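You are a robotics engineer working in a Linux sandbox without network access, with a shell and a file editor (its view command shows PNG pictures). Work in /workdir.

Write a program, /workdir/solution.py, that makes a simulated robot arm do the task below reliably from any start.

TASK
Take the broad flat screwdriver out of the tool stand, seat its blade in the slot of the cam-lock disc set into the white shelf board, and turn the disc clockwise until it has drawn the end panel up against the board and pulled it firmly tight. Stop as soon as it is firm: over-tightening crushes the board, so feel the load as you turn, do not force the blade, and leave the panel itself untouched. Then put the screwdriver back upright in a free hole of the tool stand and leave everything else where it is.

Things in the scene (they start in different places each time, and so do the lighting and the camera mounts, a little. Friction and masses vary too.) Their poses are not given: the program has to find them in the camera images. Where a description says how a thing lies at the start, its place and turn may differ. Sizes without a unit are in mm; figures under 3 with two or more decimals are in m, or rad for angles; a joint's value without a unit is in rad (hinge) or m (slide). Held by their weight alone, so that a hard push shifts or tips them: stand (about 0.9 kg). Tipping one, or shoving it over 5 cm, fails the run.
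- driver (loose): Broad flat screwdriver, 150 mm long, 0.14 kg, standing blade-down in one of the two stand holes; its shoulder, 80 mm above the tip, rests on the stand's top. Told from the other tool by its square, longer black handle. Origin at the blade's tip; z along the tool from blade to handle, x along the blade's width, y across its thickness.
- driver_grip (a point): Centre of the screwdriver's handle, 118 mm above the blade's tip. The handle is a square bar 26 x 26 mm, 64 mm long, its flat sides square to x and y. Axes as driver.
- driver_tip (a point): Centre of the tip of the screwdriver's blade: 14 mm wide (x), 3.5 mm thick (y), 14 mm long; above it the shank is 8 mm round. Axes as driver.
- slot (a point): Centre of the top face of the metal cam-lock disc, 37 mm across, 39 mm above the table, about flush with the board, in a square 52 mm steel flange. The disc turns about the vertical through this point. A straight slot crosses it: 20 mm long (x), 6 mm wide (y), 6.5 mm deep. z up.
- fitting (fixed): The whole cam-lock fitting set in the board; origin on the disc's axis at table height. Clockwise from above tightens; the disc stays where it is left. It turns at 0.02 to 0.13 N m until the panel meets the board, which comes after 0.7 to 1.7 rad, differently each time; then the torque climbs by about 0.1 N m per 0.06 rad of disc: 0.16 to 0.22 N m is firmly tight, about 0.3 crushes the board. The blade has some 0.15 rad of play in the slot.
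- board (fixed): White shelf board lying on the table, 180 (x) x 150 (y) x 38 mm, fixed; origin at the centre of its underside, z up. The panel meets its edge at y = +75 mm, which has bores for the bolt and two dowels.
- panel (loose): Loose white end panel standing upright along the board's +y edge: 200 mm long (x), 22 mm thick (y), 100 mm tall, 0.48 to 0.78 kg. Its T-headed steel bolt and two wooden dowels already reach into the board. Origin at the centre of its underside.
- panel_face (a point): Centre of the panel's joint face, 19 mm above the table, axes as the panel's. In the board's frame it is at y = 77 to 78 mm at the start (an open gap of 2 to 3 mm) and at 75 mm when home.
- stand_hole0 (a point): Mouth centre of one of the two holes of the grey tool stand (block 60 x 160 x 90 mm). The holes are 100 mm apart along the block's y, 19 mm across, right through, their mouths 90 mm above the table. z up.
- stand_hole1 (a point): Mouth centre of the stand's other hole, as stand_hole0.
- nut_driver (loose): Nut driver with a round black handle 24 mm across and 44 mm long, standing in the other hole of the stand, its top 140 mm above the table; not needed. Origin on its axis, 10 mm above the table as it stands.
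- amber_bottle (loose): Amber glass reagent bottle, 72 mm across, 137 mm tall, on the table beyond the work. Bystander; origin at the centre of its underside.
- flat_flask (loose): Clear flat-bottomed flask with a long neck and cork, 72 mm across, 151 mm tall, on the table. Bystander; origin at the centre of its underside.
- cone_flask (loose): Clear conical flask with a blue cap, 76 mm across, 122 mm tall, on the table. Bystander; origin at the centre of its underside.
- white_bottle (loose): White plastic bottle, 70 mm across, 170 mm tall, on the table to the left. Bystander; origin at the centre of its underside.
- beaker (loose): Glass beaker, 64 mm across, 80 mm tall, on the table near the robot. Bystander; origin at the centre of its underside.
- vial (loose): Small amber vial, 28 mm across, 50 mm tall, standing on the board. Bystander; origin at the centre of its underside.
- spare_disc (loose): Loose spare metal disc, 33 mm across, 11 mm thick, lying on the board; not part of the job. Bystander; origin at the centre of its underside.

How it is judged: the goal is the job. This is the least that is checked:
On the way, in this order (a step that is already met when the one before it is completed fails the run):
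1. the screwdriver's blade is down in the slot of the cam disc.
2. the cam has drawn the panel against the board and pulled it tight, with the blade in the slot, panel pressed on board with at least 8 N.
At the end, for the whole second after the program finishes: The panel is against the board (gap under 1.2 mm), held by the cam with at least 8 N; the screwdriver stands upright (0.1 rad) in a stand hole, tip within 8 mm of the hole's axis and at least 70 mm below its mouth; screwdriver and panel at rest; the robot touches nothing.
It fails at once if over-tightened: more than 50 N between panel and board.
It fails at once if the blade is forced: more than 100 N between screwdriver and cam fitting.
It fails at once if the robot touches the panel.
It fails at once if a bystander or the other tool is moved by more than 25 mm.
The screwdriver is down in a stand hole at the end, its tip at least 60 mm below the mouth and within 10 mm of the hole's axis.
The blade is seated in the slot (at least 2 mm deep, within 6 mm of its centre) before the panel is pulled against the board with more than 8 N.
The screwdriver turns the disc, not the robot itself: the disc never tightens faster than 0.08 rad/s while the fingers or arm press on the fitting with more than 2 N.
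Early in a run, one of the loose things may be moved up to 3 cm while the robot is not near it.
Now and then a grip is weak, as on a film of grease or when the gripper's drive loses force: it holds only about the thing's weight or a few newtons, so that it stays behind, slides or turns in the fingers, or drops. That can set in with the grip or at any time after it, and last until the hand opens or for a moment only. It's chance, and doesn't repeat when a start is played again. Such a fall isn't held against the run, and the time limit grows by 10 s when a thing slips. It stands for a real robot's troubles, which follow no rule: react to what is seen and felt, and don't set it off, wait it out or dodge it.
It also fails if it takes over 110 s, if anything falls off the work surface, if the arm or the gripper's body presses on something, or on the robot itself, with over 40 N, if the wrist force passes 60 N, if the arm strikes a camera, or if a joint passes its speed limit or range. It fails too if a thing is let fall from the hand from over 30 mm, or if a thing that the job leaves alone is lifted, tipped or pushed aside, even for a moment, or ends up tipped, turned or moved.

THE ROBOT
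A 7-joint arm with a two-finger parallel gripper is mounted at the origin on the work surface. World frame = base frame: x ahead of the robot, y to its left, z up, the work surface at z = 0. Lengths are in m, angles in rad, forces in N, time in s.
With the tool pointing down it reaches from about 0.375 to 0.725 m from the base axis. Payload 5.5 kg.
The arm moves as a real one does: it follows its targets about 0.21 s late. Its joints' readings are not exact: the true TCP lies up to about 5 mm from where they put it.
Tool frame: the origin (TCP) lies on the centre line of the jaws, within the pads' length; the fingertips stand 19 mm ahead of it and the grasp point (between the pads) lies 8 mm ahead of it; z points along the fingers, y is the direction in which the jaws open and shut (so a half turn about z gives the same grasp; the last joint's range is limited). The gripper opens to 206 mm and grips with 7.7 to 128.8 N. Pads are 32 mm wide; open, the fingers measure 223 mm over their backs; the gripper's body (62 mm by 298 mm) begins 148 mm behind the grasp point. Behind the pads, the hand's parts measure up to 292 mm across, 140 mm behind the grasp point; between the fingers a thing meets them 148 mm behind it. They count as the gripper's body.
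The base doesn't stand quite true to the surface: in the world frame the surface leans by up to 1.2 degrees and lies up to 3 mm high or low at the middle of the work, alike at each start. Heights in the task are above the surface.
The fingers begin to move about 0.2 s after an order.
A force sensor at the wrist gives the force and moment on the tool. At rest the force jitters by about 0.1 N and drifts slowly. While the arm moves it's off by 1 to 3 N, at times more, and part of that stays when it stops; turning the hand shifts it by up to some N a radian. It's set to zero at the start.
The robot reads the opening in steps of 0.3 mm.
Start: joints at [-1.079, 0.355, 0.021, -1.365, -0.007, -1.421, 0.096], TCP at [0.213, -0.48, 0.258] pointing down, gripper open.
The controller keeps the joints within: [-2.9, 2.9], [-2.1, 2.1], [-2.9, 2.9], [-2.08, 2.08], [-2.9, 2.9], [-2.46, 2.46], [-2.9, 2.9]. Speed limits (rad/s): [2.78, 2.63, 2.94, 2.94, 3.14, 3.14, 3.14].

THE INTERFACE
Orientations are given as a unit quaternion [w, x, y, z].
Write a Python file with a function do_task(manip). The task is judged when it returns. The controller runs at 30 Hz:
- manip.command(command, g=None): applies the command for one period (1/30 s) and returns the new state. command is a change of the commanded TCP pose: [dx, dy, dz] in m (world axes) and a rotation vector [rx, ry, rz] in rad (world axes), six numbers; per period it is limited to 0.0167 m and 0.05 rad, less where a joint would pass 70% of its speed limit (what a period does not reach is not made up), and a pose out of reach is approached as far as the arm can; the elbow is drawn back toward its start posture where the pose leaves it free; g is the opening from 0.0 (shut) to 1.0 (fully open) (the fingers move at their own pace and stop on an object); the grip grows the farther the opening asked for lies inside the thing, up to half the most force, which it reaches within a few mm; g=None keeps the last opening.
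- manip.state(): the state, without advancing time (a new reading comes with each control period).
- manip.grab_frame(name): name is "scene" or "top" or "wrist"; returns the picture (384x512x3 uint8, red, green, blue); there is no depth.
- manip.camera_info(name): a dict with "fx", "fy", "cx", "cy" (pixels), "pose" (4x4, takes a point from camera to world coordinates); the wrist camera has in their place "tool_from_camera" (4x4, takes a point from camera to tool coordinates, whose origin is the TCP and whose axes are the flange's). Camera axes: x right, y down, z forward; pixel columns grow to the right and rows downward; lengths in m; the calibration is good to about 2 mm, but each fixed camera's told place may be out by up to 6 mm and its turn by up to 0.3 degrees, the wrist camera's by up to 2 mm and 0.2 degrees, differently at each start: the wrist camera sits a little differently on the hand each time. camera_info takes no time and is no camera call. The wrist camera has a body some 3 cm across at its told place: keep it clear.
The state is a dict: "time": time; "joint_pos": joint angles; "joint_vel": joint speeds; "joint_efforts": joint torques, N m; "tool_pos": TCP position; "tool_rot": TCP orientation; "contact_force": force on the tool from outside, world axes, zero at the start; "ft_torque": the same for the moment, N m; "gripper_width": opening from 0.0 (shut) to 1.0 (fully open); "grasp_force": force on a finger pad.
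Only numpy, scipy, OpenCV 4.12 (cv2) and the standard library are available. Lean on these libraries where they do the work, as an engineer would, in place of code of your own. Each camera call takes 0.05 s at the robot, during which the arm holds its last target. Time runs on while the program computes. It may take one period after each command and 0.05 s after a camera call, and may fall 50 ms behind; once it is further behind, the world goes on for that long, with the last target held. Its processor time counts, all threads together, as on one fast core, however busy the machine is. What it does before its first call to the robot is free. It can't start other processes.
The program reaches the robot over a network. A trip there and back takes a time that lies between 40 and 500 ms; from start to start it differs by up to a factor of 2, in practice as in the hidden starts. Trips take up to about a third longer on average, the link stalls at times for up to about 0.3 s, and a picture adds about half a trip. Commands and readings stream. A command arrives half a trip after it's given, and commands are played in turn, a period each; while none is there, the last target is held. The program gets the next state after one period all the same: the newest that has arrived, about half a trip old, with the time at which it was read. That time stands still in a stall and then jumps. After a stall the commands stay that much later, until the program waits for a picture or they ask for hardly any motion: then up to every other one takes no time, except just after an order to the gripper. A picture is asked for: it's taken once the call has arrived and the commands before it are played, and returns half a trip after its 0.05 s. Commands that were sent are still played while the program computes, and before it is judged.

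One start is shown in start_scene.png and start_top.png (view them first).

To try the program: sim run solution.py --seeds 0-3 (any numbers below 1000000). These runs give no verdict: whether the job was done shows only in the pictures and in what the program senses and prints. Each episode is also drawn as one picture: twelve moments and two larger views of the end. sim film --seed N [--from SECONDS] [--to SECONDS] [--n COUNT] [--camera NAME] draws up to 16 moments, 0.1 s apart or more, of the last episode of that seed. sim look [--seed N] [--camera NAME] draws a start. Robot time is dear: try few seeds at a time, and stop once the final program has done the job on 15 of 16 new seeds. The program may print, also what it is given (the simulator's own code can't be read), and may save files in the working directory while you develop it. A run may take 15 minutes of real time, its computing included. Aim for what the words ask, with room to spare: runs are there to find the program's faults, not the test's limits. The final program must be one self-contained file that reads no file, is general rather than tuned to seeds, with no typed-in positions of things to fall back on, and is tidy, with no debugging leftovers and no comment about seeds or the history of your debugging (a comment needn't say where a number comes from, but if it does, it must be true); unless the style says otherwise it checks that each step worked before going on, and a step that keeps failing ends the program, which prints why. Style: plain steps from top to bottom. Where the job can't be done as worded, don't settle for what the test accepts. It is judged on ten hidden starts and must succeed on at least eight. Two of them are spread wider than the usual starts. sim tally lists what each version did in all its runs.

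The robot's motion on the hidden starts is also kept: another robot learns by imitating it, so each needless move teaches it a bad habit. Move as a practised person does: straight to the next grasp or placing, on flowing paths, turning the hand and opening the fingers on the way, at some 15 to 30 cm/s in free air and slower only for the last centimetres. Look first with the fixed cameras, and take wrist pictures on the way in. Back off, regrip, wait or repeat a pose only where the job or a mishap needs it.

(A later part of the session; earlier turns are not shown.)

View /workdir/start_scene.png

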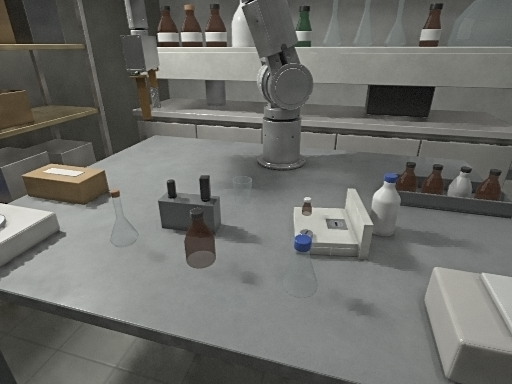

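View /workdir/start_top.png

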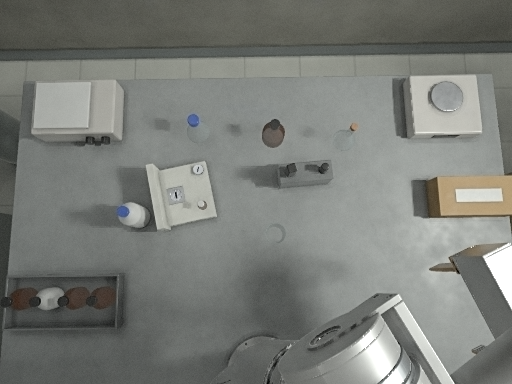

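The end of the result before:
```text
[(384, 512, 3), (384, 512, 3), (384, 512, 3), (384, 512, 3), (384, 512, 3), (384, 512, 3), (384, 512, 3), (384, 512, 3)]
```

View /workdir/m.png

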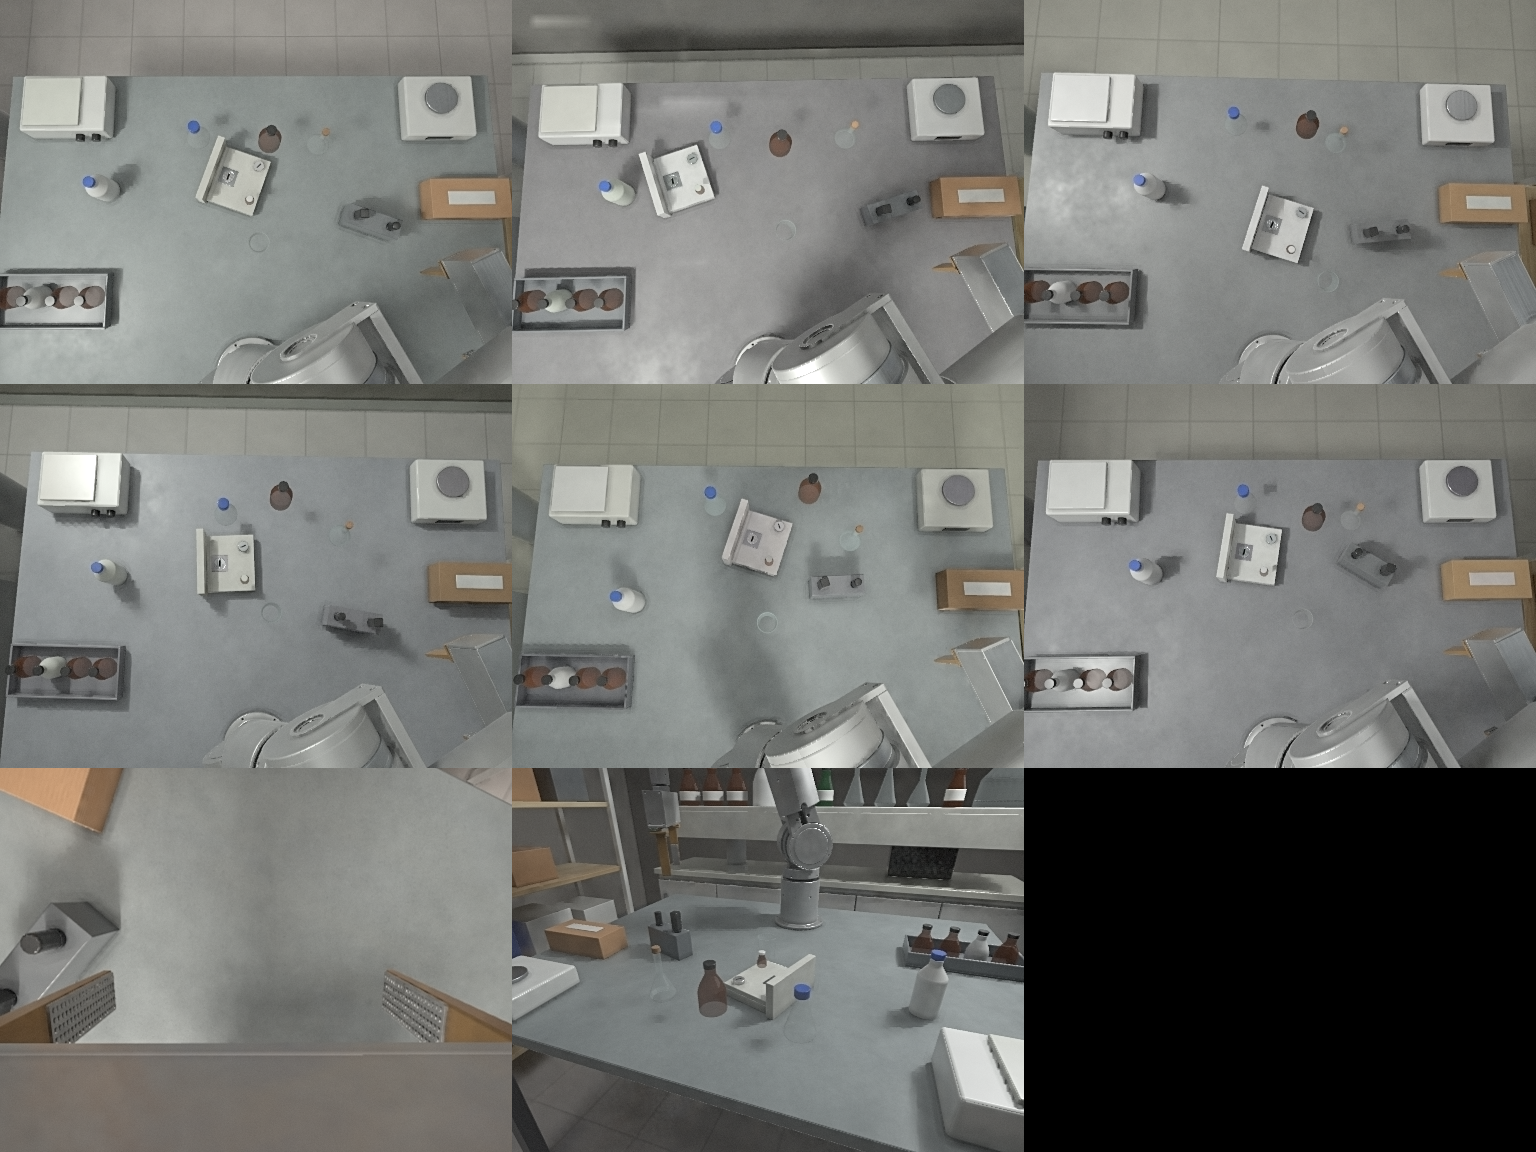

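```bash
cd /workdir; mkdir -p d; cat > p0.py <<'E'
import numpy as np, cv2, pickle, time, os
np.set_printoptions(precision=4,suppress=True,linewidth=150)
def do_task(m):
    s=m.state(); print(s)
    out={}
    for c in ['scene','top','wrist']:
        i=m.camera_info(c); print(c,i)
        out[c]=(m.grab_frame(c),i); print(m.state()['time'])
    out['s']=s
    pickle.dump(out,open(f'd/start_{time.time():.3f}.pkl','wb'))
    print(os.getcwd(), dir(m))
E
sim run p0.py --seeds 0; ls d
```

```text
seed 0: ran (3.01 s)
  peaks (forces smoothed over 0.04 s; joint_speed as a share of its limit): {'wrist_N': 0.08, 'joint_speed': 0.0}
  printed:
    {'time': 0.0, 'joint_pos': array([-1.0795,  0.3552,  0.0213, -1.3659, -0.0073, -1.4215,  0.0955]), 'joint_vel': array([-0.0013, -0.0006, -0.0011,  0.0002,  0.0006,  0.0016,  0.0002]), 'joint_efforts': array([ -0.7271, -74.1267,  -4.0636,  37.7271,  -2.2031,  -0.0541,   0.0065]), 'tool_pos': array([ 0.2125, -0.4797,  0.2571]), 'tool_rot': array([-0.0003,  0.8381, -0.5455, -0.0004]), 'contact_force': array([0., 0., 0.]), 'ft_torque': array([-0.002 , -0.0013, -0.003 ]), 'grasp_force': 0.0, 'gripper_width': 1.0001264591439687}
    scene {'fx': 310.84606890101367, 'fy': 310.84606890101367, 'cx': 254.3268472607256, 'cy': 185.5586526162545, 'pose': array([[-0.3099,  0.4195, -0.8532,  1.295 ],
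           [ 0.9507,  0.1443, -0.2744,  0.2718],
           [ 0.008 , -0.8962, -0.4436,  0.493 ],
           [ 0.    ,  0.    ,  0.    ,  1.    ]])}
    0.375
    top {'fx': 386.501770017846, 'fy': 386.501770017846, 'cx': 248.44783877240923, 'cy': 192.3767184702595, 'pose': array([[-0.0073, -0.9865,  0.1635,  0.3511],
           [-1.    ,  0.0075,  0.0008,  0.0084],
           [-0.002 , -0.1635, -0.9865,  1.226 ],
           [ 0.    ,  0.    ,  0.    ,  1.    ]])}
    0.9667
    wrist {'fx': 341.552233958252, 'fy': 341.552233958252, 'cx': 252.76074909010507, 'cy': 193.92756784323169, 'tool_from_camera': array([[ 0.0008, -0.9828, -0.1848,  0.0681],
           [ 1.    ,  0.0008, -0.    ,  0.0028],
           [ 0.0002, -0.1848,  0.9828, -0.2378],
           [ 0.    ,  0.    ,  0.    ,  1.    ]])}
    1.4833
    /workdir ['IKError', '__class__', '__delattr__', '__dict__', '__dir__', '__doc__', '__eq__', '__format__', '__ge__', '__getattribute__', '__getstate__', '__gt__', '__hash__', '__init__', '__init_subclass__', '__le__', '__lt__', '__module__', '__ne__', '__new__', '__reduce__', '__reduce_ex__', '__repr__', '__setattr__', '__sizeof__', '__str__', '__subclasshook__', '__weakref__', 'camera_info', 'command', 'grab_frame', 'state']
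1 run
start_1799214506.691.pkl
```

```bash
cd /workdir; rm d/*; cat > p0.py <<'E'
import numpy as np, pickle, os
def do_task(m):
    out={}
    for c in ['top','scene']:
        out[c]=(m.grab_frame(c),m.camera_info(c))
    f='d/start_%s.pkl'%os.urandom(3).hex()
    pickle.dump(out,open(f,'wb'))
    print(f,m.state()['time'], m.camera_info('wrist')['tool_from_camera'][:3,3].round(4),m.camera_info('wrist')['fx'])
E
sim run p0.py --seeds 0-11 > o.txt; grep -E "seed|d/start" o.txt; python3 - <<'E'
import re,os
t=open('/workdir/o.txt').read()
for s,f in re.findall(r'seed (\d+):.*?(d/start_\w+\.pkl)',t,re.S): os.rename('/workdir/'+f,f'/workdir/d/s{s}.pkl')
import pickle,cv2,numpy as np
ims=[]
for s in range(12):
    d=pickle.load(open(f'/workdir/d/s{s}.pkl','rb'))
    ims.append(np.hstack([d['top'][0][80:300,70:470],d['scene'][0][110:330,40:440]]))
cv2.imwrite('/workdir/m.png',np.hstack([np.vstack(ims[:6]),np.vstack(ims[6:])])[...,::-1])
E
```

View /workdir/m.png

```text
seed 0: ran (2.44 s)
    d/start_edf9e0.pkl 0.9667 [ 0.0681  0.0028 -0.2378] 341.552233958252
seed 1: ran (2.03 s)
    d/start_a98951.pkl 0.5917 [ 0.0681  0.0028 -0.2378] 341.552233958252
seed 2: ran (2.45 s)
    d/start_37ca44.pkl 0.9833 [ 0.0681  0.0028 -0.2378] 341.552233958252
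seed 3: ran (2.14 s)
    d/start_4e4fc8.pkl 0.7 [ 0.0681  0.0028 -0.2378] 341.552233958252
seed 4: ran (2.81 s)
    d/start_e9671c.pkl 1.275 [ 0.0681  0.0028 -0.2378] 341.552233958252
seed 5: ran (2.46 s)
    d/start_702641.pkl 1.0167 [ 0.0681  0.0028 -0.2378] 341.552233958252
seed 6: ran (2.39 s)
    d/start_e2ff35.pkl 0.9417 [ 0.0681  0.0028 -0.2378] 341.552233958252
seed 7: ran (2.68 s)
    d/start_cdf2fc.pkl 1.175 [ 0.0681  0.0028 -0.2378] 341.552233958252
seed 8: ran (2.66 s)
    d/start_b64cf9.pkl 1.1417 [ 0.0681  0.0028 -0.2378] 341.552233958252
seed 9: ran (2.38 s)
    d/start_cefd61.pkl 0.9417 [ 0.0681  0.0028 -0.2378] 341.552233958252
seed 10: ran (2.73 s)
    d/start_c7052e.pkl 1.2 [ 0.0681  0.0028 -0.2378] 341.552233958252
seed 11: ran (2.48 s)
    d/start_06b901.pkl 0.9417 [ 0.0681  0.0028 -0.2378] 341.552233958252
```

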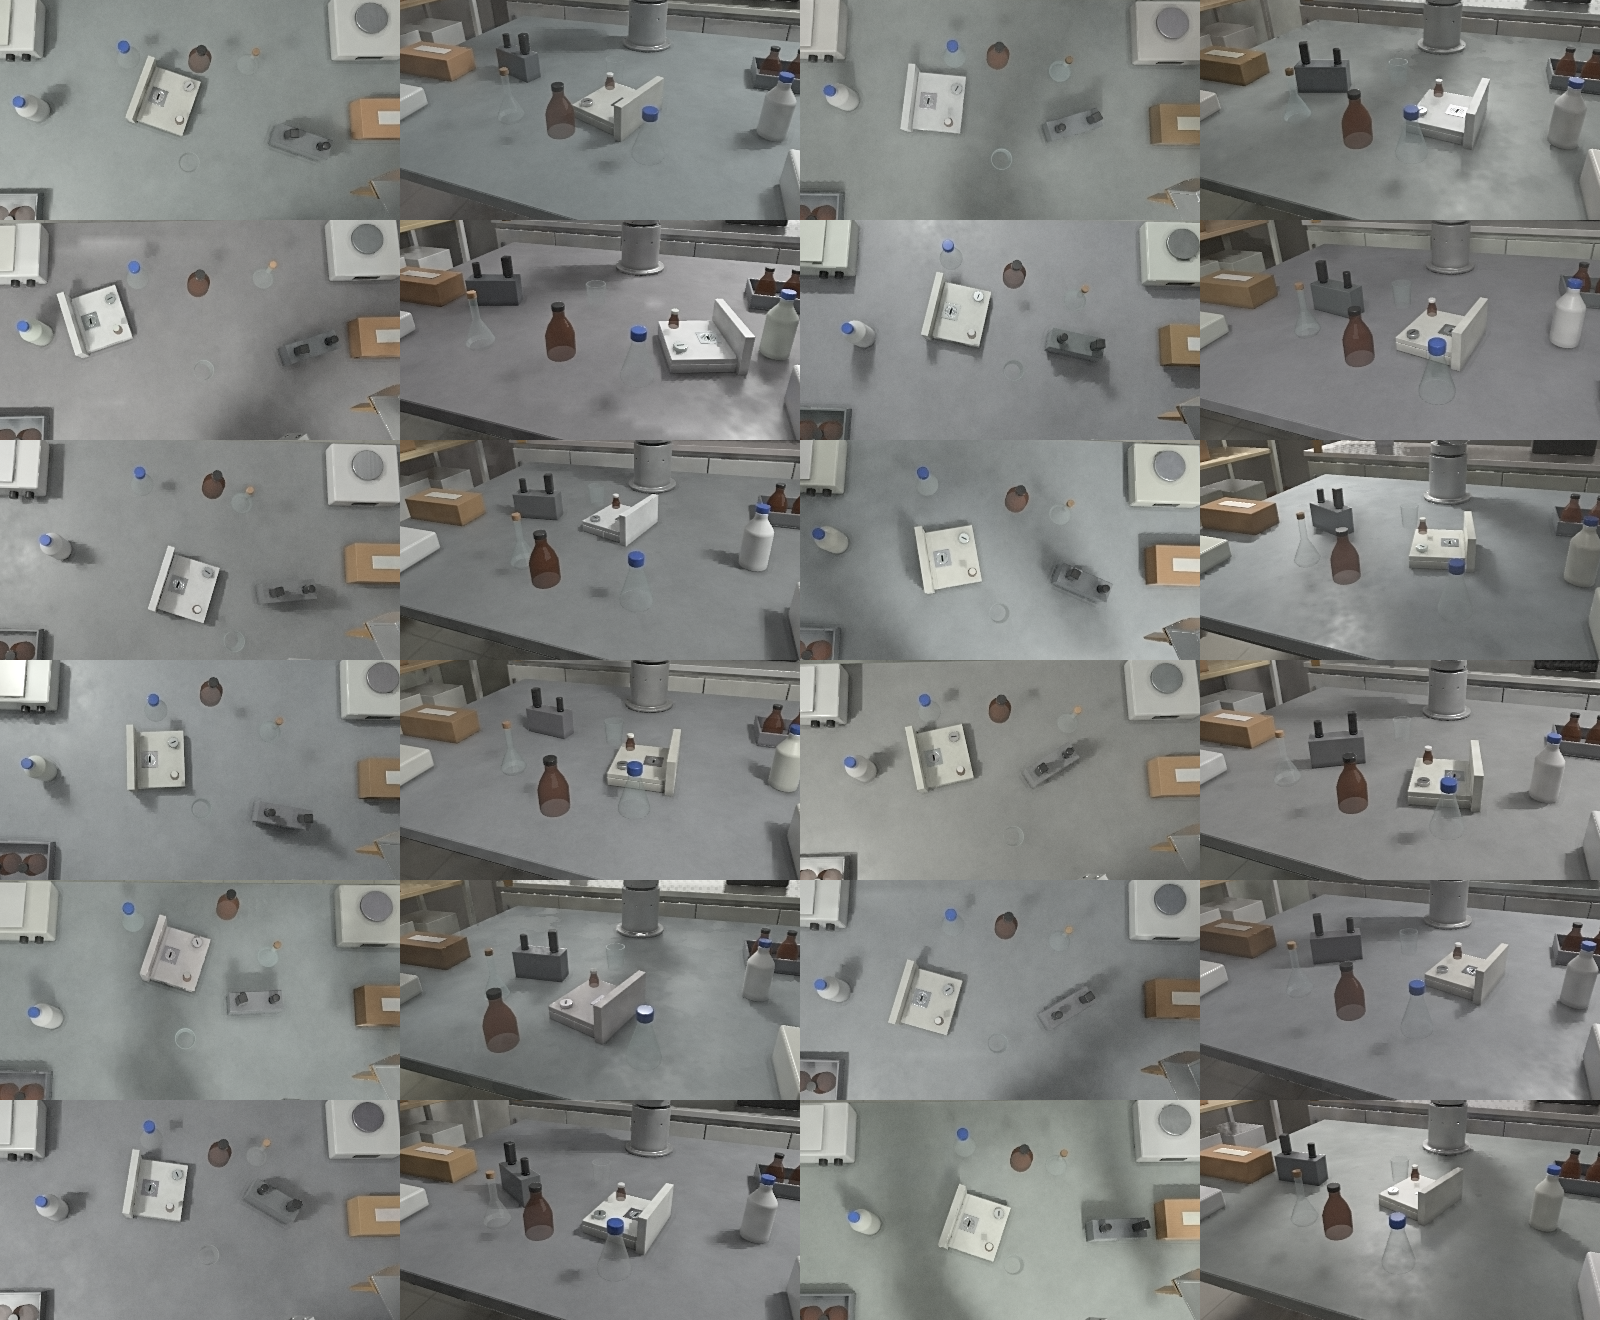

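```bash
cd /workdir; cat > coarse.py <<'E'
import numpy as np, cv2
from scipy import ndimage
class View:
    def __init__(s,img,info,pose=None):
        s.img=img; s.gray=cv2.cvtColor(img,cv2.COLOR_RGB2GRAY).astype(np.float32)
        s.f=np.array([info['fx'],info['fy']]); s.c=np.array([info['cx'],info['cy']])
        s.pose=np.array(info['pose'] if pose is None else pose)
    def project(s,p):
        q=(np.asarray(p)-s.pose[:3,3])@s.pose[:3,:3]
        return q[...,:2]/q[...,2:]*s.f+s.c
    def plan(s,x,y,z,img=None):
        X,Y=np.meshgrid(x,y,indexing='ij')
        uv=s.project(np.stack([X,Y,np.full_like(X,z)],-1)).astype(np.float32)
        return cv2.remap(s.gray if img is None else img,uv,None,cv2.INTER_LINEAR,borderMode=cv2.BORDER_REPLICATE)

def find_tools(views):
    x=np.arange(.2,.8,.004); y=np.arange(-.55,.5,.004)
    low=[];high=[]
    for v in views:
        lg=np.log(v.gray+8)
        dark=cv2.morphologyEx(lg,cv2.MORPH_BLACKHAT,np.ones((1,19),np.uint8))
        dark=cv2.GaussianBlur(np.minimum(dark,1),(0,0),1)
        low.append(np.mean([v.plan(x,y,z,dark) for z in (.105,.12,.135)],0))
    return x,y,low
if __name__=='__main__':
    import pickle
    ims=[]
    for s in range(12):
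        d=pickle.load(open(f'd/s{s}.pkl','rb'))
        vs=[View(*d[c]) for c in ('top','scene')]
        x,y,low=find_tools(vs)
        sc=np.minimum(*low)
        i,j=np.unravel_index(sc.argmax(),sc.shape)
        print(s,x[i],y[j],sc.max())
        ims.append((np.hstack([low[0],low[1],sc])*255)[::-1].clip(0,255))
    cv2.imwrite('m.png',np.hstack([np.vstack(ims[:6]),np.vstack(ims[6:])]))
E
python3 coarse.py
```

View /workdir/m.png

```text
0 0.7240000000000004 -0.06199999999999961 0.63863885
1 0.5040000000000002 -0.43399999999999994 0.5695432
2 0.7840000000000005 -0.09799999999999964 0.67144316
3 0.8000000000000005 -0.06199999999999961 0.71149373
4 0.5240000000000002 -0.24599999999999977 0.57487506
5 0.7360000000000004 -0.12999999999999967 0.60310835
6 0.7440000000000004 -0.0459999999999996 0.53049016
7 0.5160000000000002 -0.20199999999999974 0.6870084
8 0.4360000000000002 -0.3579999999999999 0.6988735
9 0.25600000000000006 0.47400000000000087 0.62101525
10 0.7520000000000004 -0.07399999999999962 0.6800354
11 0.7280000000000004 -0.11399999999999966 0.706445
[ WARN:0@0.574] global loadsave.cpp:1063 imwrite_ Unsupported depth image for selected encoder is fallbacked to CV_8U.
```

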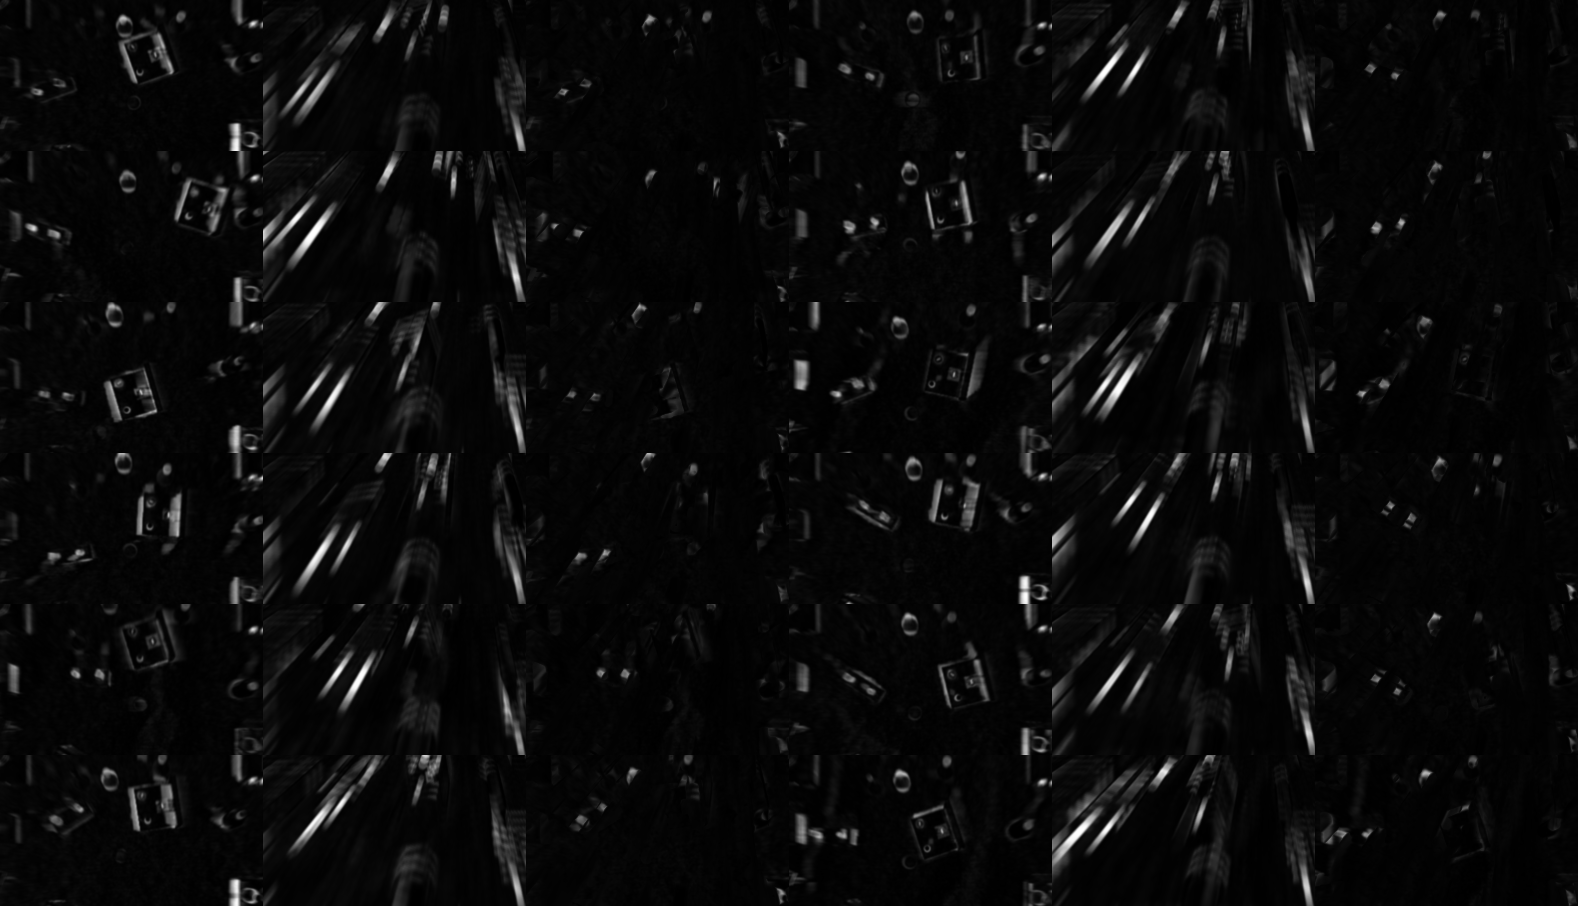

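```bash
cd /workdir; cat > coarse.py <<'E'
import numpy as np, cv2
from scipy import ndimage
class View:
    def __init__(s,img,info,pose=None):
        s.img=img; s.gray=cv2.cvtColor(img,cv2.COLOR_RGB2GRAY).astype(np.float32)
        s.f=np.array([info['fx'],info['fy']]); s.c=np.array([info['cx'],info['cy']])
        s.pose=np.array(info['pose'] if pose is None else pose)
    def project(s,p):
        q=(np.asarray(p)-s.pose[:3,3])@s.pose[:3,:3]
        return q[...,:2]/q[...,2:]*s.f+s.c
    def plan(s,x,y,z,img=None):
        X,Y=np.meshgrid(x,y,indexing='ij')
        uv=s.project(np.stack([X,Y,np.full_like(X,z)],-1)).astype(np.float32)
        return cv2.remap(s.gray if img is None else img,uv,None,cv2.INTER_LINEAR,borderMode=cv2.BORDER_REPLICATE)

def find_tools(views):
    x=np.arange(.2,.8,.004); y=np.arange(-.6,.5,.004)
    low=[];high=[]
    for v in views:
        lg=np.log(v.img.max(2)+8.).astype(np.float32)
        dark=cv2.morphologyEx(lg,cv2.MORPH_BLACKHAT,np.ones((1,19),np.uint8))
        dark*=np.ptp(v.img,axis=2)<16
        dark=cv2.GaussianBlur(np.minimum(dark,1),(0,0),1)
        low.append(np.mean([v.plan(x,y,z,dark) for z in (.105,.12,.135)],0))
        high.append(v.plan(x,y,.152,dark))
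    sc=np.sqrt(low[0]*low[1])
    pk=np.argwhere((sc==ndimage.maximum_filter(sc,9))&(sc>.1))
    c=[]
    for a in pk:
        for b in pk:
            dd=np.hypot(*(a-b))*.004
            if abs(dd-.1)<.02 and tuple(a)<tuple(b): c.append((min(sc[tuple(a)],sc[tuple(b)]),tuple(a),tuple(b)))
    c.sort(reverse=True)
    _,a,b=c[0]
    h=[high[1][p] for p in (a,b)]
    if h[0]<h[1]: a,b=b,a
    return np.array([x[a[0]],y[a[1]]]),np.array([x[b[0]],y[b[1]]]),[q[0] for q in c[:2]],h
def find_board(top):
    r=.003
    x=np.arange(.2,.9,r); y=np.arange(-.35,.55,r)
    p=np.log(top.plan(x,y,.038)+8)
    u=np.arange(-40,41)*r; U,V=np.meshgrid(u,u,indexing='ij')
    best=[]
    for a in np.arange(-np.pi,np.pi,.1):
        X=U*np.cos(a)+V*np.sin(a); Y=-U*np.sin(a)+V*np.cos(a)
        ins=(abs(X)<.088)&(abs(Y)<.073)
        ring=(abs(X)<.11)&(Y>-.095)&(Y<.06)&~((abs(X)<.093)&(abs(Y)<.078))
        fl=(abs(X)<.026)&(abs(Y-.041)<.026)
        sl=np.hypot(X,Y-.041)<.006
        w=ins&~fl
        k=1.5*w/w.sum()-ring/ring.sum()-.3*fl/fl.sum()-.2*sl/sl.sum()
        s=cv2.filter2D(p,-1,k.astype(np.float32))
        i,j=np.unravel_index(s.argmax(),s.shape)
        best.append((s[i,j],x[i],y[j],a))
    best.sort(reverse=True)
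    return best[0]
if __name__=='__main__':
    import pickle
    ims=[]
    for s in range(12):
        d=pickle.load(open(f'd/s{s}.pkl','rb'))
        vs=[View(*d[c]) for c in ('top','scene')]
        a,b,c,h=find_tools(vs)
        B=find_board(vs[0])
        print(s,a.round(3),b.round(3),np.round(c,2),np.round(h,2),np.round(B,3))
        u=np.arange(-.13,.13,.001)[::-1]
        m=(a+b)/2
        ims.append(np.hstack([vs[0].plan(m[0]+u,m[1]+u,.16,vs[0].img),vs[0].plan(B[1]+u,B[2]+u,.038,vs[0].img)]))
    cv2.imwrite('m.png',np.hstack([np.vstack(ims[:4]),np.vstack(ims[4:8]),np.vstack(ims[8:])])[...,::-1])
E
python3 coarse.py
```

View /workdir/m.png

```text
0 [0.752 0.1  ] [0.664 0.084] [0.24 0.21] [0.04 0.25] [ 0.699  0.587  0.037 -0.342]
1 [ 0.48  -0.336] [ 0.504 -0.436] [0.66 0.23] [0.88 0.42] [0.838 0.596 0.268 0.358]
2 [ 0.428 -0.276] [ 0.436 -0.364] [0.5  0.29] [0.52 0.01] [0.776 0.776 0.535 1.558]
3 [ 0.392 -0.336] [ 0.4   -0.236] [0.66 0.16] [0.54 0.02] [ 0.818  0.818  0.541 -1.442]
4 [ 0.524 -0.148] [ 0.528 -0.248] [0.7  0.18] [0.98 0.12] [ 0.52   0.662  0.025 -0.342]
5 [ 0.552 -0.332] [ 0.596 -0.248] [0.6  0.24] [0.94 0.02] [ 0.816  0.611  0.064 -0.142]
6 [ 0.536 -0.328] [ 0.504 -0.228] [0.63 0.13] [0.03 0.92] [ 0.566  0.584  0.13  -0.042]
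7 [ 0.492 -0.312] [ 0.512 -0.204] [0.71 0.14] [0.64 0.02] [ 0.68   0.605  0.088 -0.242]
8 [ 0.464 -0.284] [ 0.436 -0.36 ] [0.69 0.33] [0.01 0.13] [ 0.539  0.812  0.538 -1.542]
9 [ 0.54  -0.172] [ 0.588 -0.248] [0.65 0.61] [0.51 0.03] [0.659 0.776 0.538 1.558]
10 [ 0.496 -0.304] [ 0.46  -0.224] [0.53 0.4 ] [0.03 0.57] [ 0.536  0.491  0.154 -0.242]
11 [ 0.492 -0.44 ] [ 0.484 -0.352] [0.7  0.21] [0.01 0.76] [ 0.535  0.494  0.028 -0.342]
```

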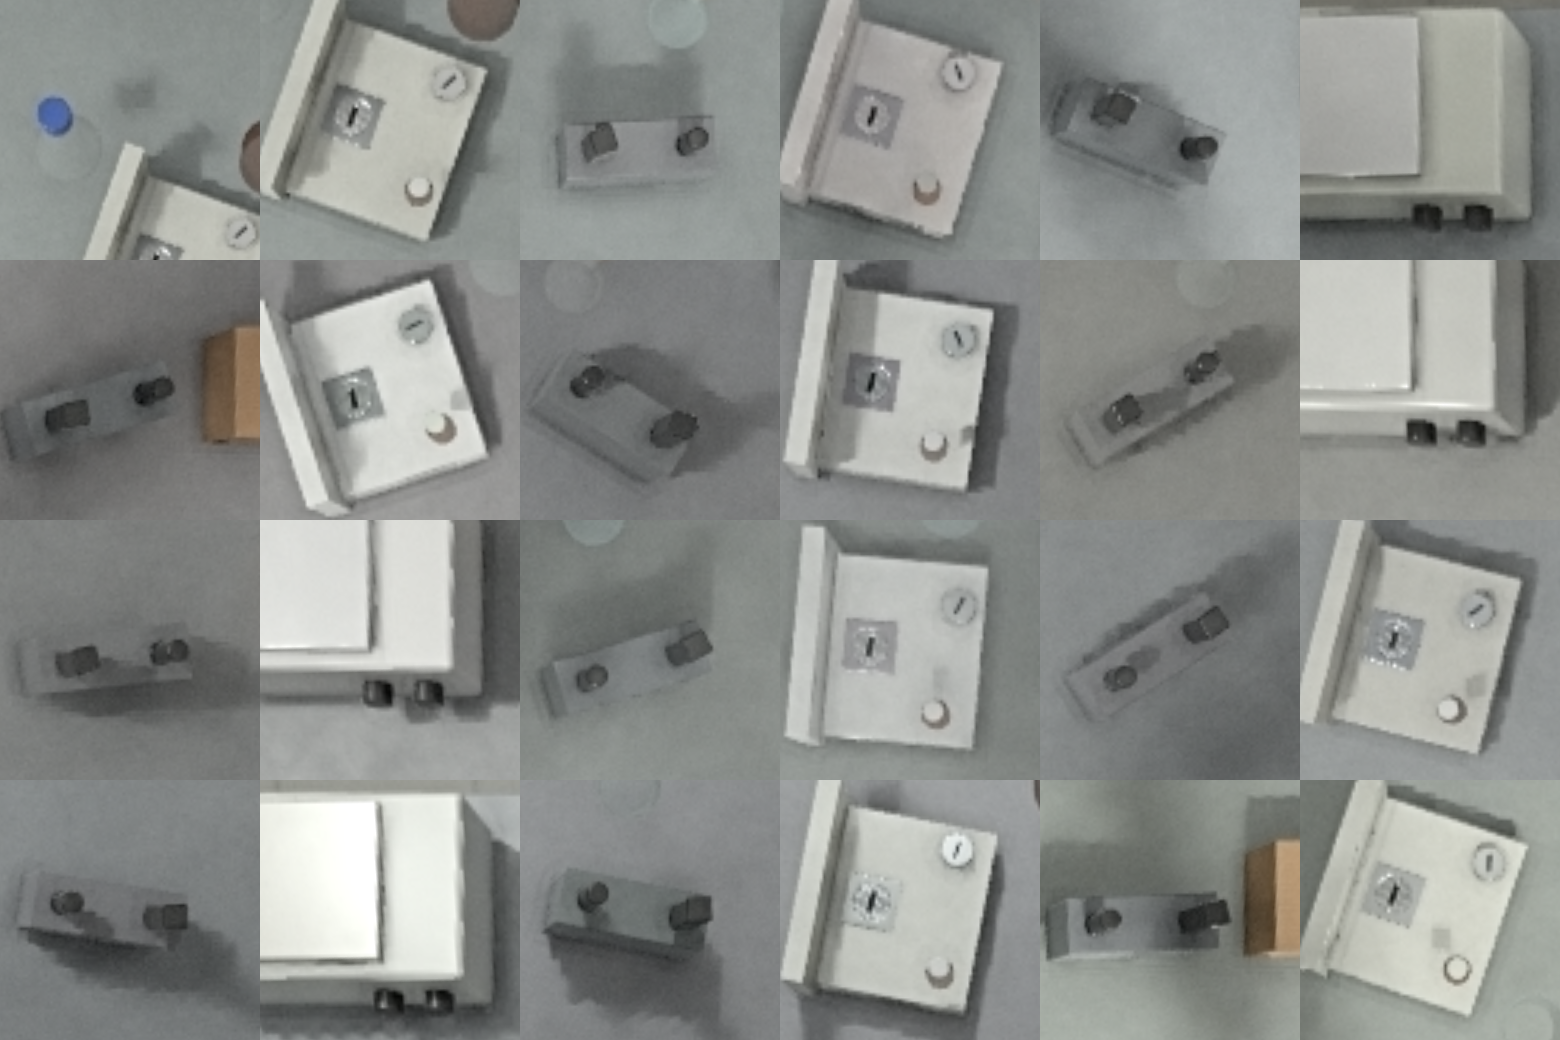

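```bash
cd /workdir; cat > lib0.py <<'E'
import numpy as np, cv2, pickle, os
from scipy.spatial.transform import Rotation as Rot
np.set_printoptions(precision=4,suppress=True,linewidth=150)
def down(yaw): return Rot.from_euler('z',yaw)*Rot.from_euler('x',np.pi)
def rot_of(s): return Rot.from_quat(np.roll(s['tool_rot'],-1))
class Arm:
    def __init__(a,m):
        a.m=m; s=m.state(); a.p=np.array(s['tool_pos']); a.R=rot_of(s); a.log=[]; a.pics=[]; a.s=s
        x=a.R.apply([1,0,0]); a.yaw=np.arctan2(x[1],x[0])
    def step(a,p,yaw,g=None):
        R=down(yaw)
        a.s=a.m.command(np.r_[p-a.p,(R*a.R.inv()).as_rotvec()],g); a.p=np.array(p);a.R=R;a.yaw=yaw
        a.log.append((a.p.copy(),yaw,dict(a.s))); return a.s
    def move(a,p,yaw=None,g=None,v=.2,T=None):
        p0,y0=a.p.copy(),a.yaw; p=np.array(p); yaw=y0 if yaw is None else yaw
        n=int(30*(T or max(np.linalg.norm(p-p0)/v*1.3,abs(yaw-y0)/.7,.4)))
        for t in np.arange(1,n+1)/n:
            k=t**3*(10-15*t+6*t*t); a.step(p0+k*(p-p0),y0+k*(yaw-y0),g)
    def hold(a,T,g=None):
        for _ in range(int(T*30)): a.step(a.p,a.yaw,g)
    def pic(a,c='wrist'):
        im=a.m.grab_frame(c); s=a.m.state(); i=a.m.camera_info(c)
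        a.pics.append((c,im,i,dict(s),a.p.copy(),a.yaw,len(a.log)))
        print('pic',c,s['time'],s['tool_pos']-a.p,(rot_of(s)*a.R.inv()).as_rotvec(),s['contact_force'],s['ft_torque'],s['gripper_width'],s['grasp_force'])
        return im,i,s
    def save(a,f): pickle.dump((a.log,a.pics),open(f,'wb'))
E
cat lib0.py > p1.py; cat >> p1.py <<'E'
def do_task(m):
    a=Arm(m)
    d=np.array([.524,-.148]); sl=np.array([.662+.041*np.sin(.342),.025+.041*np.cos(.342)])
    a.move([*d,.22],0,.35); a.pic(); a.hold(.5); a.pic()
    a.move([d[0]-.04,d[1],.20],0); a.hold(.4); a.pic()
    a.move([d[0],d[1],.19],0); a.hold(.4); a.pic()
    a.move([sl[0]-.04,sl[1],.21],0); a.hold(.4); a.pic()
    a.move([sl[0],sl[1],.17],0); a.hold(.4); a.pic()
    a.move([sl[0],sl[1],.17],-1.5,T=3); a.hold(.4); a.pic()
    a.move([sl[0],sl[1],.17],1.5,T=4); a.hold(.4); a.pic()
    a.save('d/e1.pkl')
E
sim run p1.py --seeds 4; python3 - <<'E'
import pickle,cv2,numpy as np
log,pics=pickle.load(open('/workdir/d/e1.pkl','rb'))
im=[p[1] for p in pics]; im+=[im[0]*0]
cv2.imwrite('/workdir/m.png',np.vstack([np.hstack(im[i:i+3]) for i in (0,3,6)])[...,::-1])
np.set_printoptions(precision=4,suppress=True,linewidth=170)
for p,y,s in log[::8]: print(round(s['time'],3),p,round(y,3),s['tool_pos'],s['contact_force'].round(2),s['ft_torque'],round(s['gripper_width'],3))
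E
```

View /workdir/m.png

```text
seed 4: ran (23.07 s)
  peaks (forces smoothed over 0.04 s; joint_speed as a share of its limit): {'wrist_N': 2.38, 'joint_speed': 0.42}
  printed:
    pic wrist 3.5333 [-0.0003 -0.0026  0.0008] [-0.0043 -0.0007 -0.0003] [ 2.7465 -1.2599  0.1354] [-0.076  -0.0787  0.0405] 0.35010700389105054 0.0
    pic wrist 4.7917 [ 0.0001 -0.0006  0.0005] [-0.0002 -0.0011 -0.0005] [ 2.6979 -1.2868  0.2215] [-0.0424 -0.0804  0.0335] 0.35010700389105054 0.0
    pic wrist 6.4333 [ 0.0004 -0.0005  0.0006] [-0.0002 -0.0013 -0.0002] [ 2.6091 -1.3415 -0.0188] [-0.0455 -0.074   0.0208] 0.35010700389105054 0.0
    pic wrist 7.9833 [ 0.0001 -0.0014  0.0009] [-0.0028 -0.0014  0.0002] [ 2.7206 -0.8021  0.0443] [-0.041  -0.0828  0.0294] 0.35010700389105054 0.0
    pic wrist 10.675 [ 0.0004 -0.0018  0.0006] [-0.0031 -0.0017 -0.001 ] [ 2.7118 -1.1874  0.0572] [-0.034  -0.0758  0.0238] 0.35010700389105054 0.0
    pic wrist 12.2667 [0.0004 0.0002 0.0014] [ 0.0005 -0.0024  0.0014] [ 2.7396 -0.7606 -0.067 ] [-0.0167 -0.0913  0.0307] 0.35010700389105054 0.0
    pic wrist 16.375 [-0.0001 -0.0003  0.0004] [-0.0007  0.0005 -0.0002] [-0.4996  0.8533 -0.0649] [ 0.0376 -0.0011 -0.0073] 0.35010700389105054 0.0
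    pic wrist 21.5667 [ 0.0004 -0.0004  0.0005] [ 0.0007 -0.0007 -0.0002] [4.6868 1.7587 0.1718] [ 0.0309 -0.1662  0.0507] 0.35010700389105054 0.0
seed 4 drawn, picture: /workdir/pics/film_14_4.png
1 run
0.0 [ 0.2125 -0.4797  0.2571] -1.154 [ 0.2125 -0.4797  0.2571] [0. 0. 0.] [ 0.0079 -0.0057  0.0085] 1.0
0.067 [ 0.2152 -0.4768  0.2568] -1.144 [ 0.2125 -0.4797  0.2571] [ 0.05 -0.06 -0.03] [-0.0006  0.0008 -0.0014] 1.0
0.342 [ 0.2284 -0.4627  0.2552] -1.095 [ 0.2125 -0.4798  0.2572] [ 0.06 -0.17  0.03] [-0.0035  0.0016 -0.0128] 1.0
0.633 [ 0.2557 -0.4337  0.252 ] -0.994 [ 0.2126 -0.4799  0.2574] [-0.2  -0.22 -0.25] [-0.0295  0.0277 -0.0022] 0.824
0.892 [ 0.296  -0.3907  0.2471] -0.844 [ 0.2179 -0.4741  0.2575] [-0.26 -0.17  0.04] [-0.0504  0.0948 -0.0131] 0.504
1.15 [ 0.3454 -0.3382  0.2413] -0.662 [ 0.2371 -0.4541  0.2546] [-0.28 -0.33  0.62] [-0.0575  0.0468  0.0014] 0.351
1.433 [ 0.3976 -0.2826  0.2351] -0.468 [ 0.2715 -0.4178  0.2506] [ 1.19 -0.51  0.03] [-0.0556  0.0339  0.0035] 0.35
1.617 [ 0.4461 -0.231   0.2293] -0.289 [ 0.3007 -0.3867  0.2472] [-0.36 -2.06 -0.07] [-0.0502  0.0152  0.0127] 0.35
1.975 [ 0.485  -0.1896  0.2247] -0.145 [ 0.3675 -0.3153  0.2393] [ 1.44 -1.01  0.67] [-0.0247 -0.0288  0.0178] 0.35
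2.242 [ 0.5104 -0.1624  0.2216] -0.05 [ 0.4175 -0.2606  0.2359] [ 1.5  -1.35  0.43] [-0.014  -0.0687  0.0144] 0.35
2.475 [ 0.522  -0.1501  0.2202] -0.007 [ 0.4553 -0.2174  0.23  ] [ 2.43 -1.52  0.31] [ 0.012  -0.0925  0.0281] 0.35
2.733 [ 0.524 -0.148  0.22 ] 0.0 [ 0.4925 -0.1823  0.2258] [ 3.19 -0.42  0.28] [ 0.0217 -0.119   0.027 ] 0.35
3.733 [ 0.524 -0.148  0.22 ] 0.0 [ 0.524  -0.149   0.2205] [ 2.82 -1.02  0.07] [-0.0257 -0.0881  0.0172] 0.35
4.825 [ 0.5238 -0.148   0.2199] 0.0 [ 0.5241 -0.1486  0.2205] [ 2.77 -1.2   0.11] [-0.0517 -0.0828  0.0252] 0.35
5.167 [ 0.4881 -0.148   0.2021] 0.0 [ 0.5241 -0.1483  0.2204] [ 2.78 -1.03 -0.07] [-0.033  -0.079   0.0302] 0.35
5.458 [ 0.484 -0.148  0.2  ] 0.0 [ 0.5239 -0.1484  0.2204] [ 2.89 -1.09  0.  ] [-0.0416 -0.0956  0.0195] 0.35
6.467 [ 0.4842 -0.148   0.1999] 0.0 [ 0.4844 -0.1484  0.2006] [ 2.65 -1.23  0.02] [-0.0369 -0.0783  0.0281] 0.35
6.7 [ 0.5199 -0.148   0.191 ] 0.0 [ 0.4843 -0.1483  0.2005] [ 2.78 -1.25  0.06] [-0.0373 -0.0777  0.0291] 0.35
7.0 [ 0.524 -0.148  0.19 ] 0.0 [ 0.4841 -0.1484  0.2005] [ 2.87 -1.27  0.02] [-0.0407 -0.0871  0.0279] 0.35
8.017 [ 0.524 -0.148  0.19 ] 0.0 [ 0.5241 -0.1494  0.1908] [ 2.65 -0.99 -0.  ] [-0.0298 -0.0761  0.0296] 0.35
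8.283 [ 0.5301 -0.1364  0.1911] 0.0 [ 0.5241 -0.1488  0.1905] [ 2.77 -0.82  0.08] [-0.0268 -0.0812  0.0238] 0.35
8.558 [ 0.5538 -0.0916  0.1953] 0.0 [ 0.5241 -0.1485  0.1904] [ 2.69 -0.9   0.02] [-0.0237 -0.0842  0.0234] 0.35
8.8 [ 0.5889 -0.025   0.2016] 0.0 [ 0.5252 -0.1462  0.1907] [ 2.59 -1.77 -0.03] [-0.1172 -0.0321  0.0233] 0.35
9.083 [0.62   0.0338 0.2072] 0.0 [ 0.5386 -0.1207  0.1933] [ 2.2  -2.49  1.05] [-0.169  -0.0293  0.0375] 0.35
9.342 [0.6345 0.0613 0.2098] 0.0 [ 0.5649 -0.0704  0.1979] [ 2.63 -1.68  0.58] [-0.113  -0.0528  0.0321] 0.35
9.5 [0.6358 0.0636 0.21  ] 0.0 [ 0.5859 -0.0312  0.2017] [ 2.85 -1.41 -0.06] [-0.0341 -0.0922  0.0167] 0.35
9.875 [0.6358 0.0636 0.21  ] 0.0 [0.6259 0.046  0.2085] [ 2.63 -0.55  0.46] [ 0.0723 -0.1419  0.028 ] 0.35
10.958 [0.6619 0.0636 0.1839] 0.0 [0.6359 0.063  0.2105] [ 2.66 -1.01  0.11] [-0.0293 -0.086   0.0253] 0.35
11.233 [0.6758 0.0636 0.17  ] 0.0 [0.6359 0.0632 0.2104] [ 2.61 -1.06  0.05] [-0.0231 -0.0745  0.0285] 0.35
11.492 [0.6758 0.0636 0.17  ] 0.0 [0.645  0.0638 0.1993] [ 2.05 -0.54  0.23] [0.0014 0.0563 0.0291] 0.35
12.483 [0.6758 0.0636 0.17  ] -0.006 [0.6762 0.0623 0.1712] [ 2.6  -0.89  0.05] [-0.0243 -0.0828  0.0237] 0.35
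12.742 [0.6758 0.0636 0.17  ] -0.053 [0.6761 0.0621 0.1705] [ 2.61 -0.94 -0.01] [-0.0238 -0.0797  0.0211] 0.35
13.025 [0.6758 0.0636 0.17  ] -0.164 [0.6762 0.0613 0.1705] [ 2.57 -0.85  0.19] [-0.0098 -0.0775  0.028 ] 0.35
13.275 [0.6758 0.0636 0.17  ] -0.34 [0.6762 0.062  0.1704] [ 2.56 -0.76  0.16] [-0.0273 -0.083   0.0313] 0.35
13.558 [0.6758 0.0636 0.17  ] -0.565 [0.6764 0.0633 0.1704] [ 2.37 -1.05 -0.15] [-0.031  -0.0737  0.0307] 0.35
13.825 [0.6758 0.0636 0.17  ] -0.812 [0.6769 0.0635 0.1704] [ 2.22 -1.42  0.03] [-0.0239 -0.0607  0.0276] 0.35
14.008 [0.6758 0.0636 0.17  ] -1.052 [0.6775 0.0636 0.1704] [ 1.31 -0.69  0.58] [-0.0253 -0.0382  0.0206] 0.35
14.283 [0.6758 0.0636 0.17  ] -1.255 [0.6785 0.0638 0.1704] [ 0.7  -1.12 -0.43] [-0.0143 -0.0206  0.0148] 0.35
14.617 [0.6758 0.0636 0.17  ] -1.4 [0.6791 0.0638 0.1704] [ 0.33 -0.3   0.66] [ 0.0156 -0.0066 -0.0063] 0.35
14.892 [0.6758 0.0636 0.17  ] -1.477 [0.6791 0.0638 0.1704] [ 0.25  0.07 -0.86] [ 0.0265  0.0027 -0.0009] 0.35
15.142 [0.6758 0.0636 0.17  ] -1.499 [0.6792 0.0637 0.1704] [-0.09  0.7  -0.71] [ 0.0296  0.021  -0.0007] 0.35
15.425 [0.6758 0.0636 0.17  ] -1.5 [0.6791 0.0637 0.1704] [-0.16  0.88  0.23] [ 0.0377 -0.0112 -0.0071] 0.35
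16.408 [0.6758 0.0636 0.17  ] -1.5 [0.6756 0.0632 0.1704] [-0.47  0.91 -0.07] [ 0.0483 -0.0031  0.0002] 0.35
16.7 [0.6758 0.0636 0.17  ] -1.489 [0.6756 0.0633 0.1704] [-0.3   0.84  0.04] [ 0.0499 -0.006  -0.0105] 0.35
16.992 [0.6758 0.0636 0.17  ] -1.432 [0.6756 0.0632 0.1704] [-0.39  0.9   0.01] [ 0.0404 -0.0091  0.0032] 0.35
17.258 [0.6758 0.0636 0.17  ] -1.306 [0.6752 0.0631 0.1704] [-0.28  0.7   0.02] [ 0.0387 -0.0108 -0.013 ] 0.35
17.508 [0.6758 0.0636 0.17  ] -1.105 [0.6748 0.063  0.1704] [-0.1   1.06  0.26] [ 0.0467 -0.0103 -0.0079] 0.35
17.783 [0.6758 0.0636 0.17  ] -0.833 [0.6753 0.0631 0.1704] [0.15 0.63 0.23] [ 0.0366 -0.0136 -0.0063] 0.35
18.033 [0.6758 0.0636 0.17  ] -0.504 [0.6753 0.0631 0.1704] [ 0.   -0.03  0.42] [ 0.0211 -0.0151  0.0071] 0.35
18.292 [0.6758 0.0636 0.17  ] -0.14 [0.6752 0.0632 0.1704] [ 0.02 -0.46 -0.95] [ 0.0117 -0.0224 -0.0083] 0.35
18.533 [0.6758 0.0636 0.17  ] 0.233 [0.6753 0.0631 0.1704] [ 1.13 -0.94  0.05] [-0.0085 -0.038   0.0091] 0.35
18.858 [0.6758 0.0636 0.17  ] 0.591 [0.6752 0.063  0.1704] [ 1.35 -1.38 -0.14] [-0.0229 -0.0607  0.0145] 0.35
19.117 [0.6758 0.0636 0.17  ] 0.907 [0.6752 0.063  0.1704] [ 2.45 -1.24 -0.69] [-0.0325 -0.0888  0.0251] 0.35
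19.375 [0.6758 0.0636 0.17  ] 1.163 [0.6753 0.0631 0.1704] [ 3.28 -0.48  0.31] [-0.0114 -0.1103  0.0331] 0.35
19.633 [0.6758 0.0636 0.17  ] 1.345 [0.6757 0.0632 0.1705] [ 4.27 -0.62  0.59] [-0.0155 -0.139   0.0487] 0.35
19.8 [0.6758 0.0636 0.17  ] 1.452 [0.6759 0.0633 0.1705] [ 3.91  0.47 -0.04] [-0.002  -0.1419  0.0481] 0.35
20.15 [0.6758 0.0636 0.17  ] 1.495 [0.6764 0.0635 0.1705] [4.99 1.34 0.37] [ 0.0232 -0.1574  0.0627] 0.35
20.442 [0.6758 0.0636 0.17  ] 1.5 [0.6765 0.0635 0.1705] [ 5.13  1.5  -0.01] [ 0.0303 -0.1545  0.0681] 0.35
20.717 [0.6758 0.0636 0.17  ] 1.5 [0.6756 0.06   0.1704] [ 4.52  1.17 -0.24] [ 0.0141 -0.1426  0.061 ] 0.35
```

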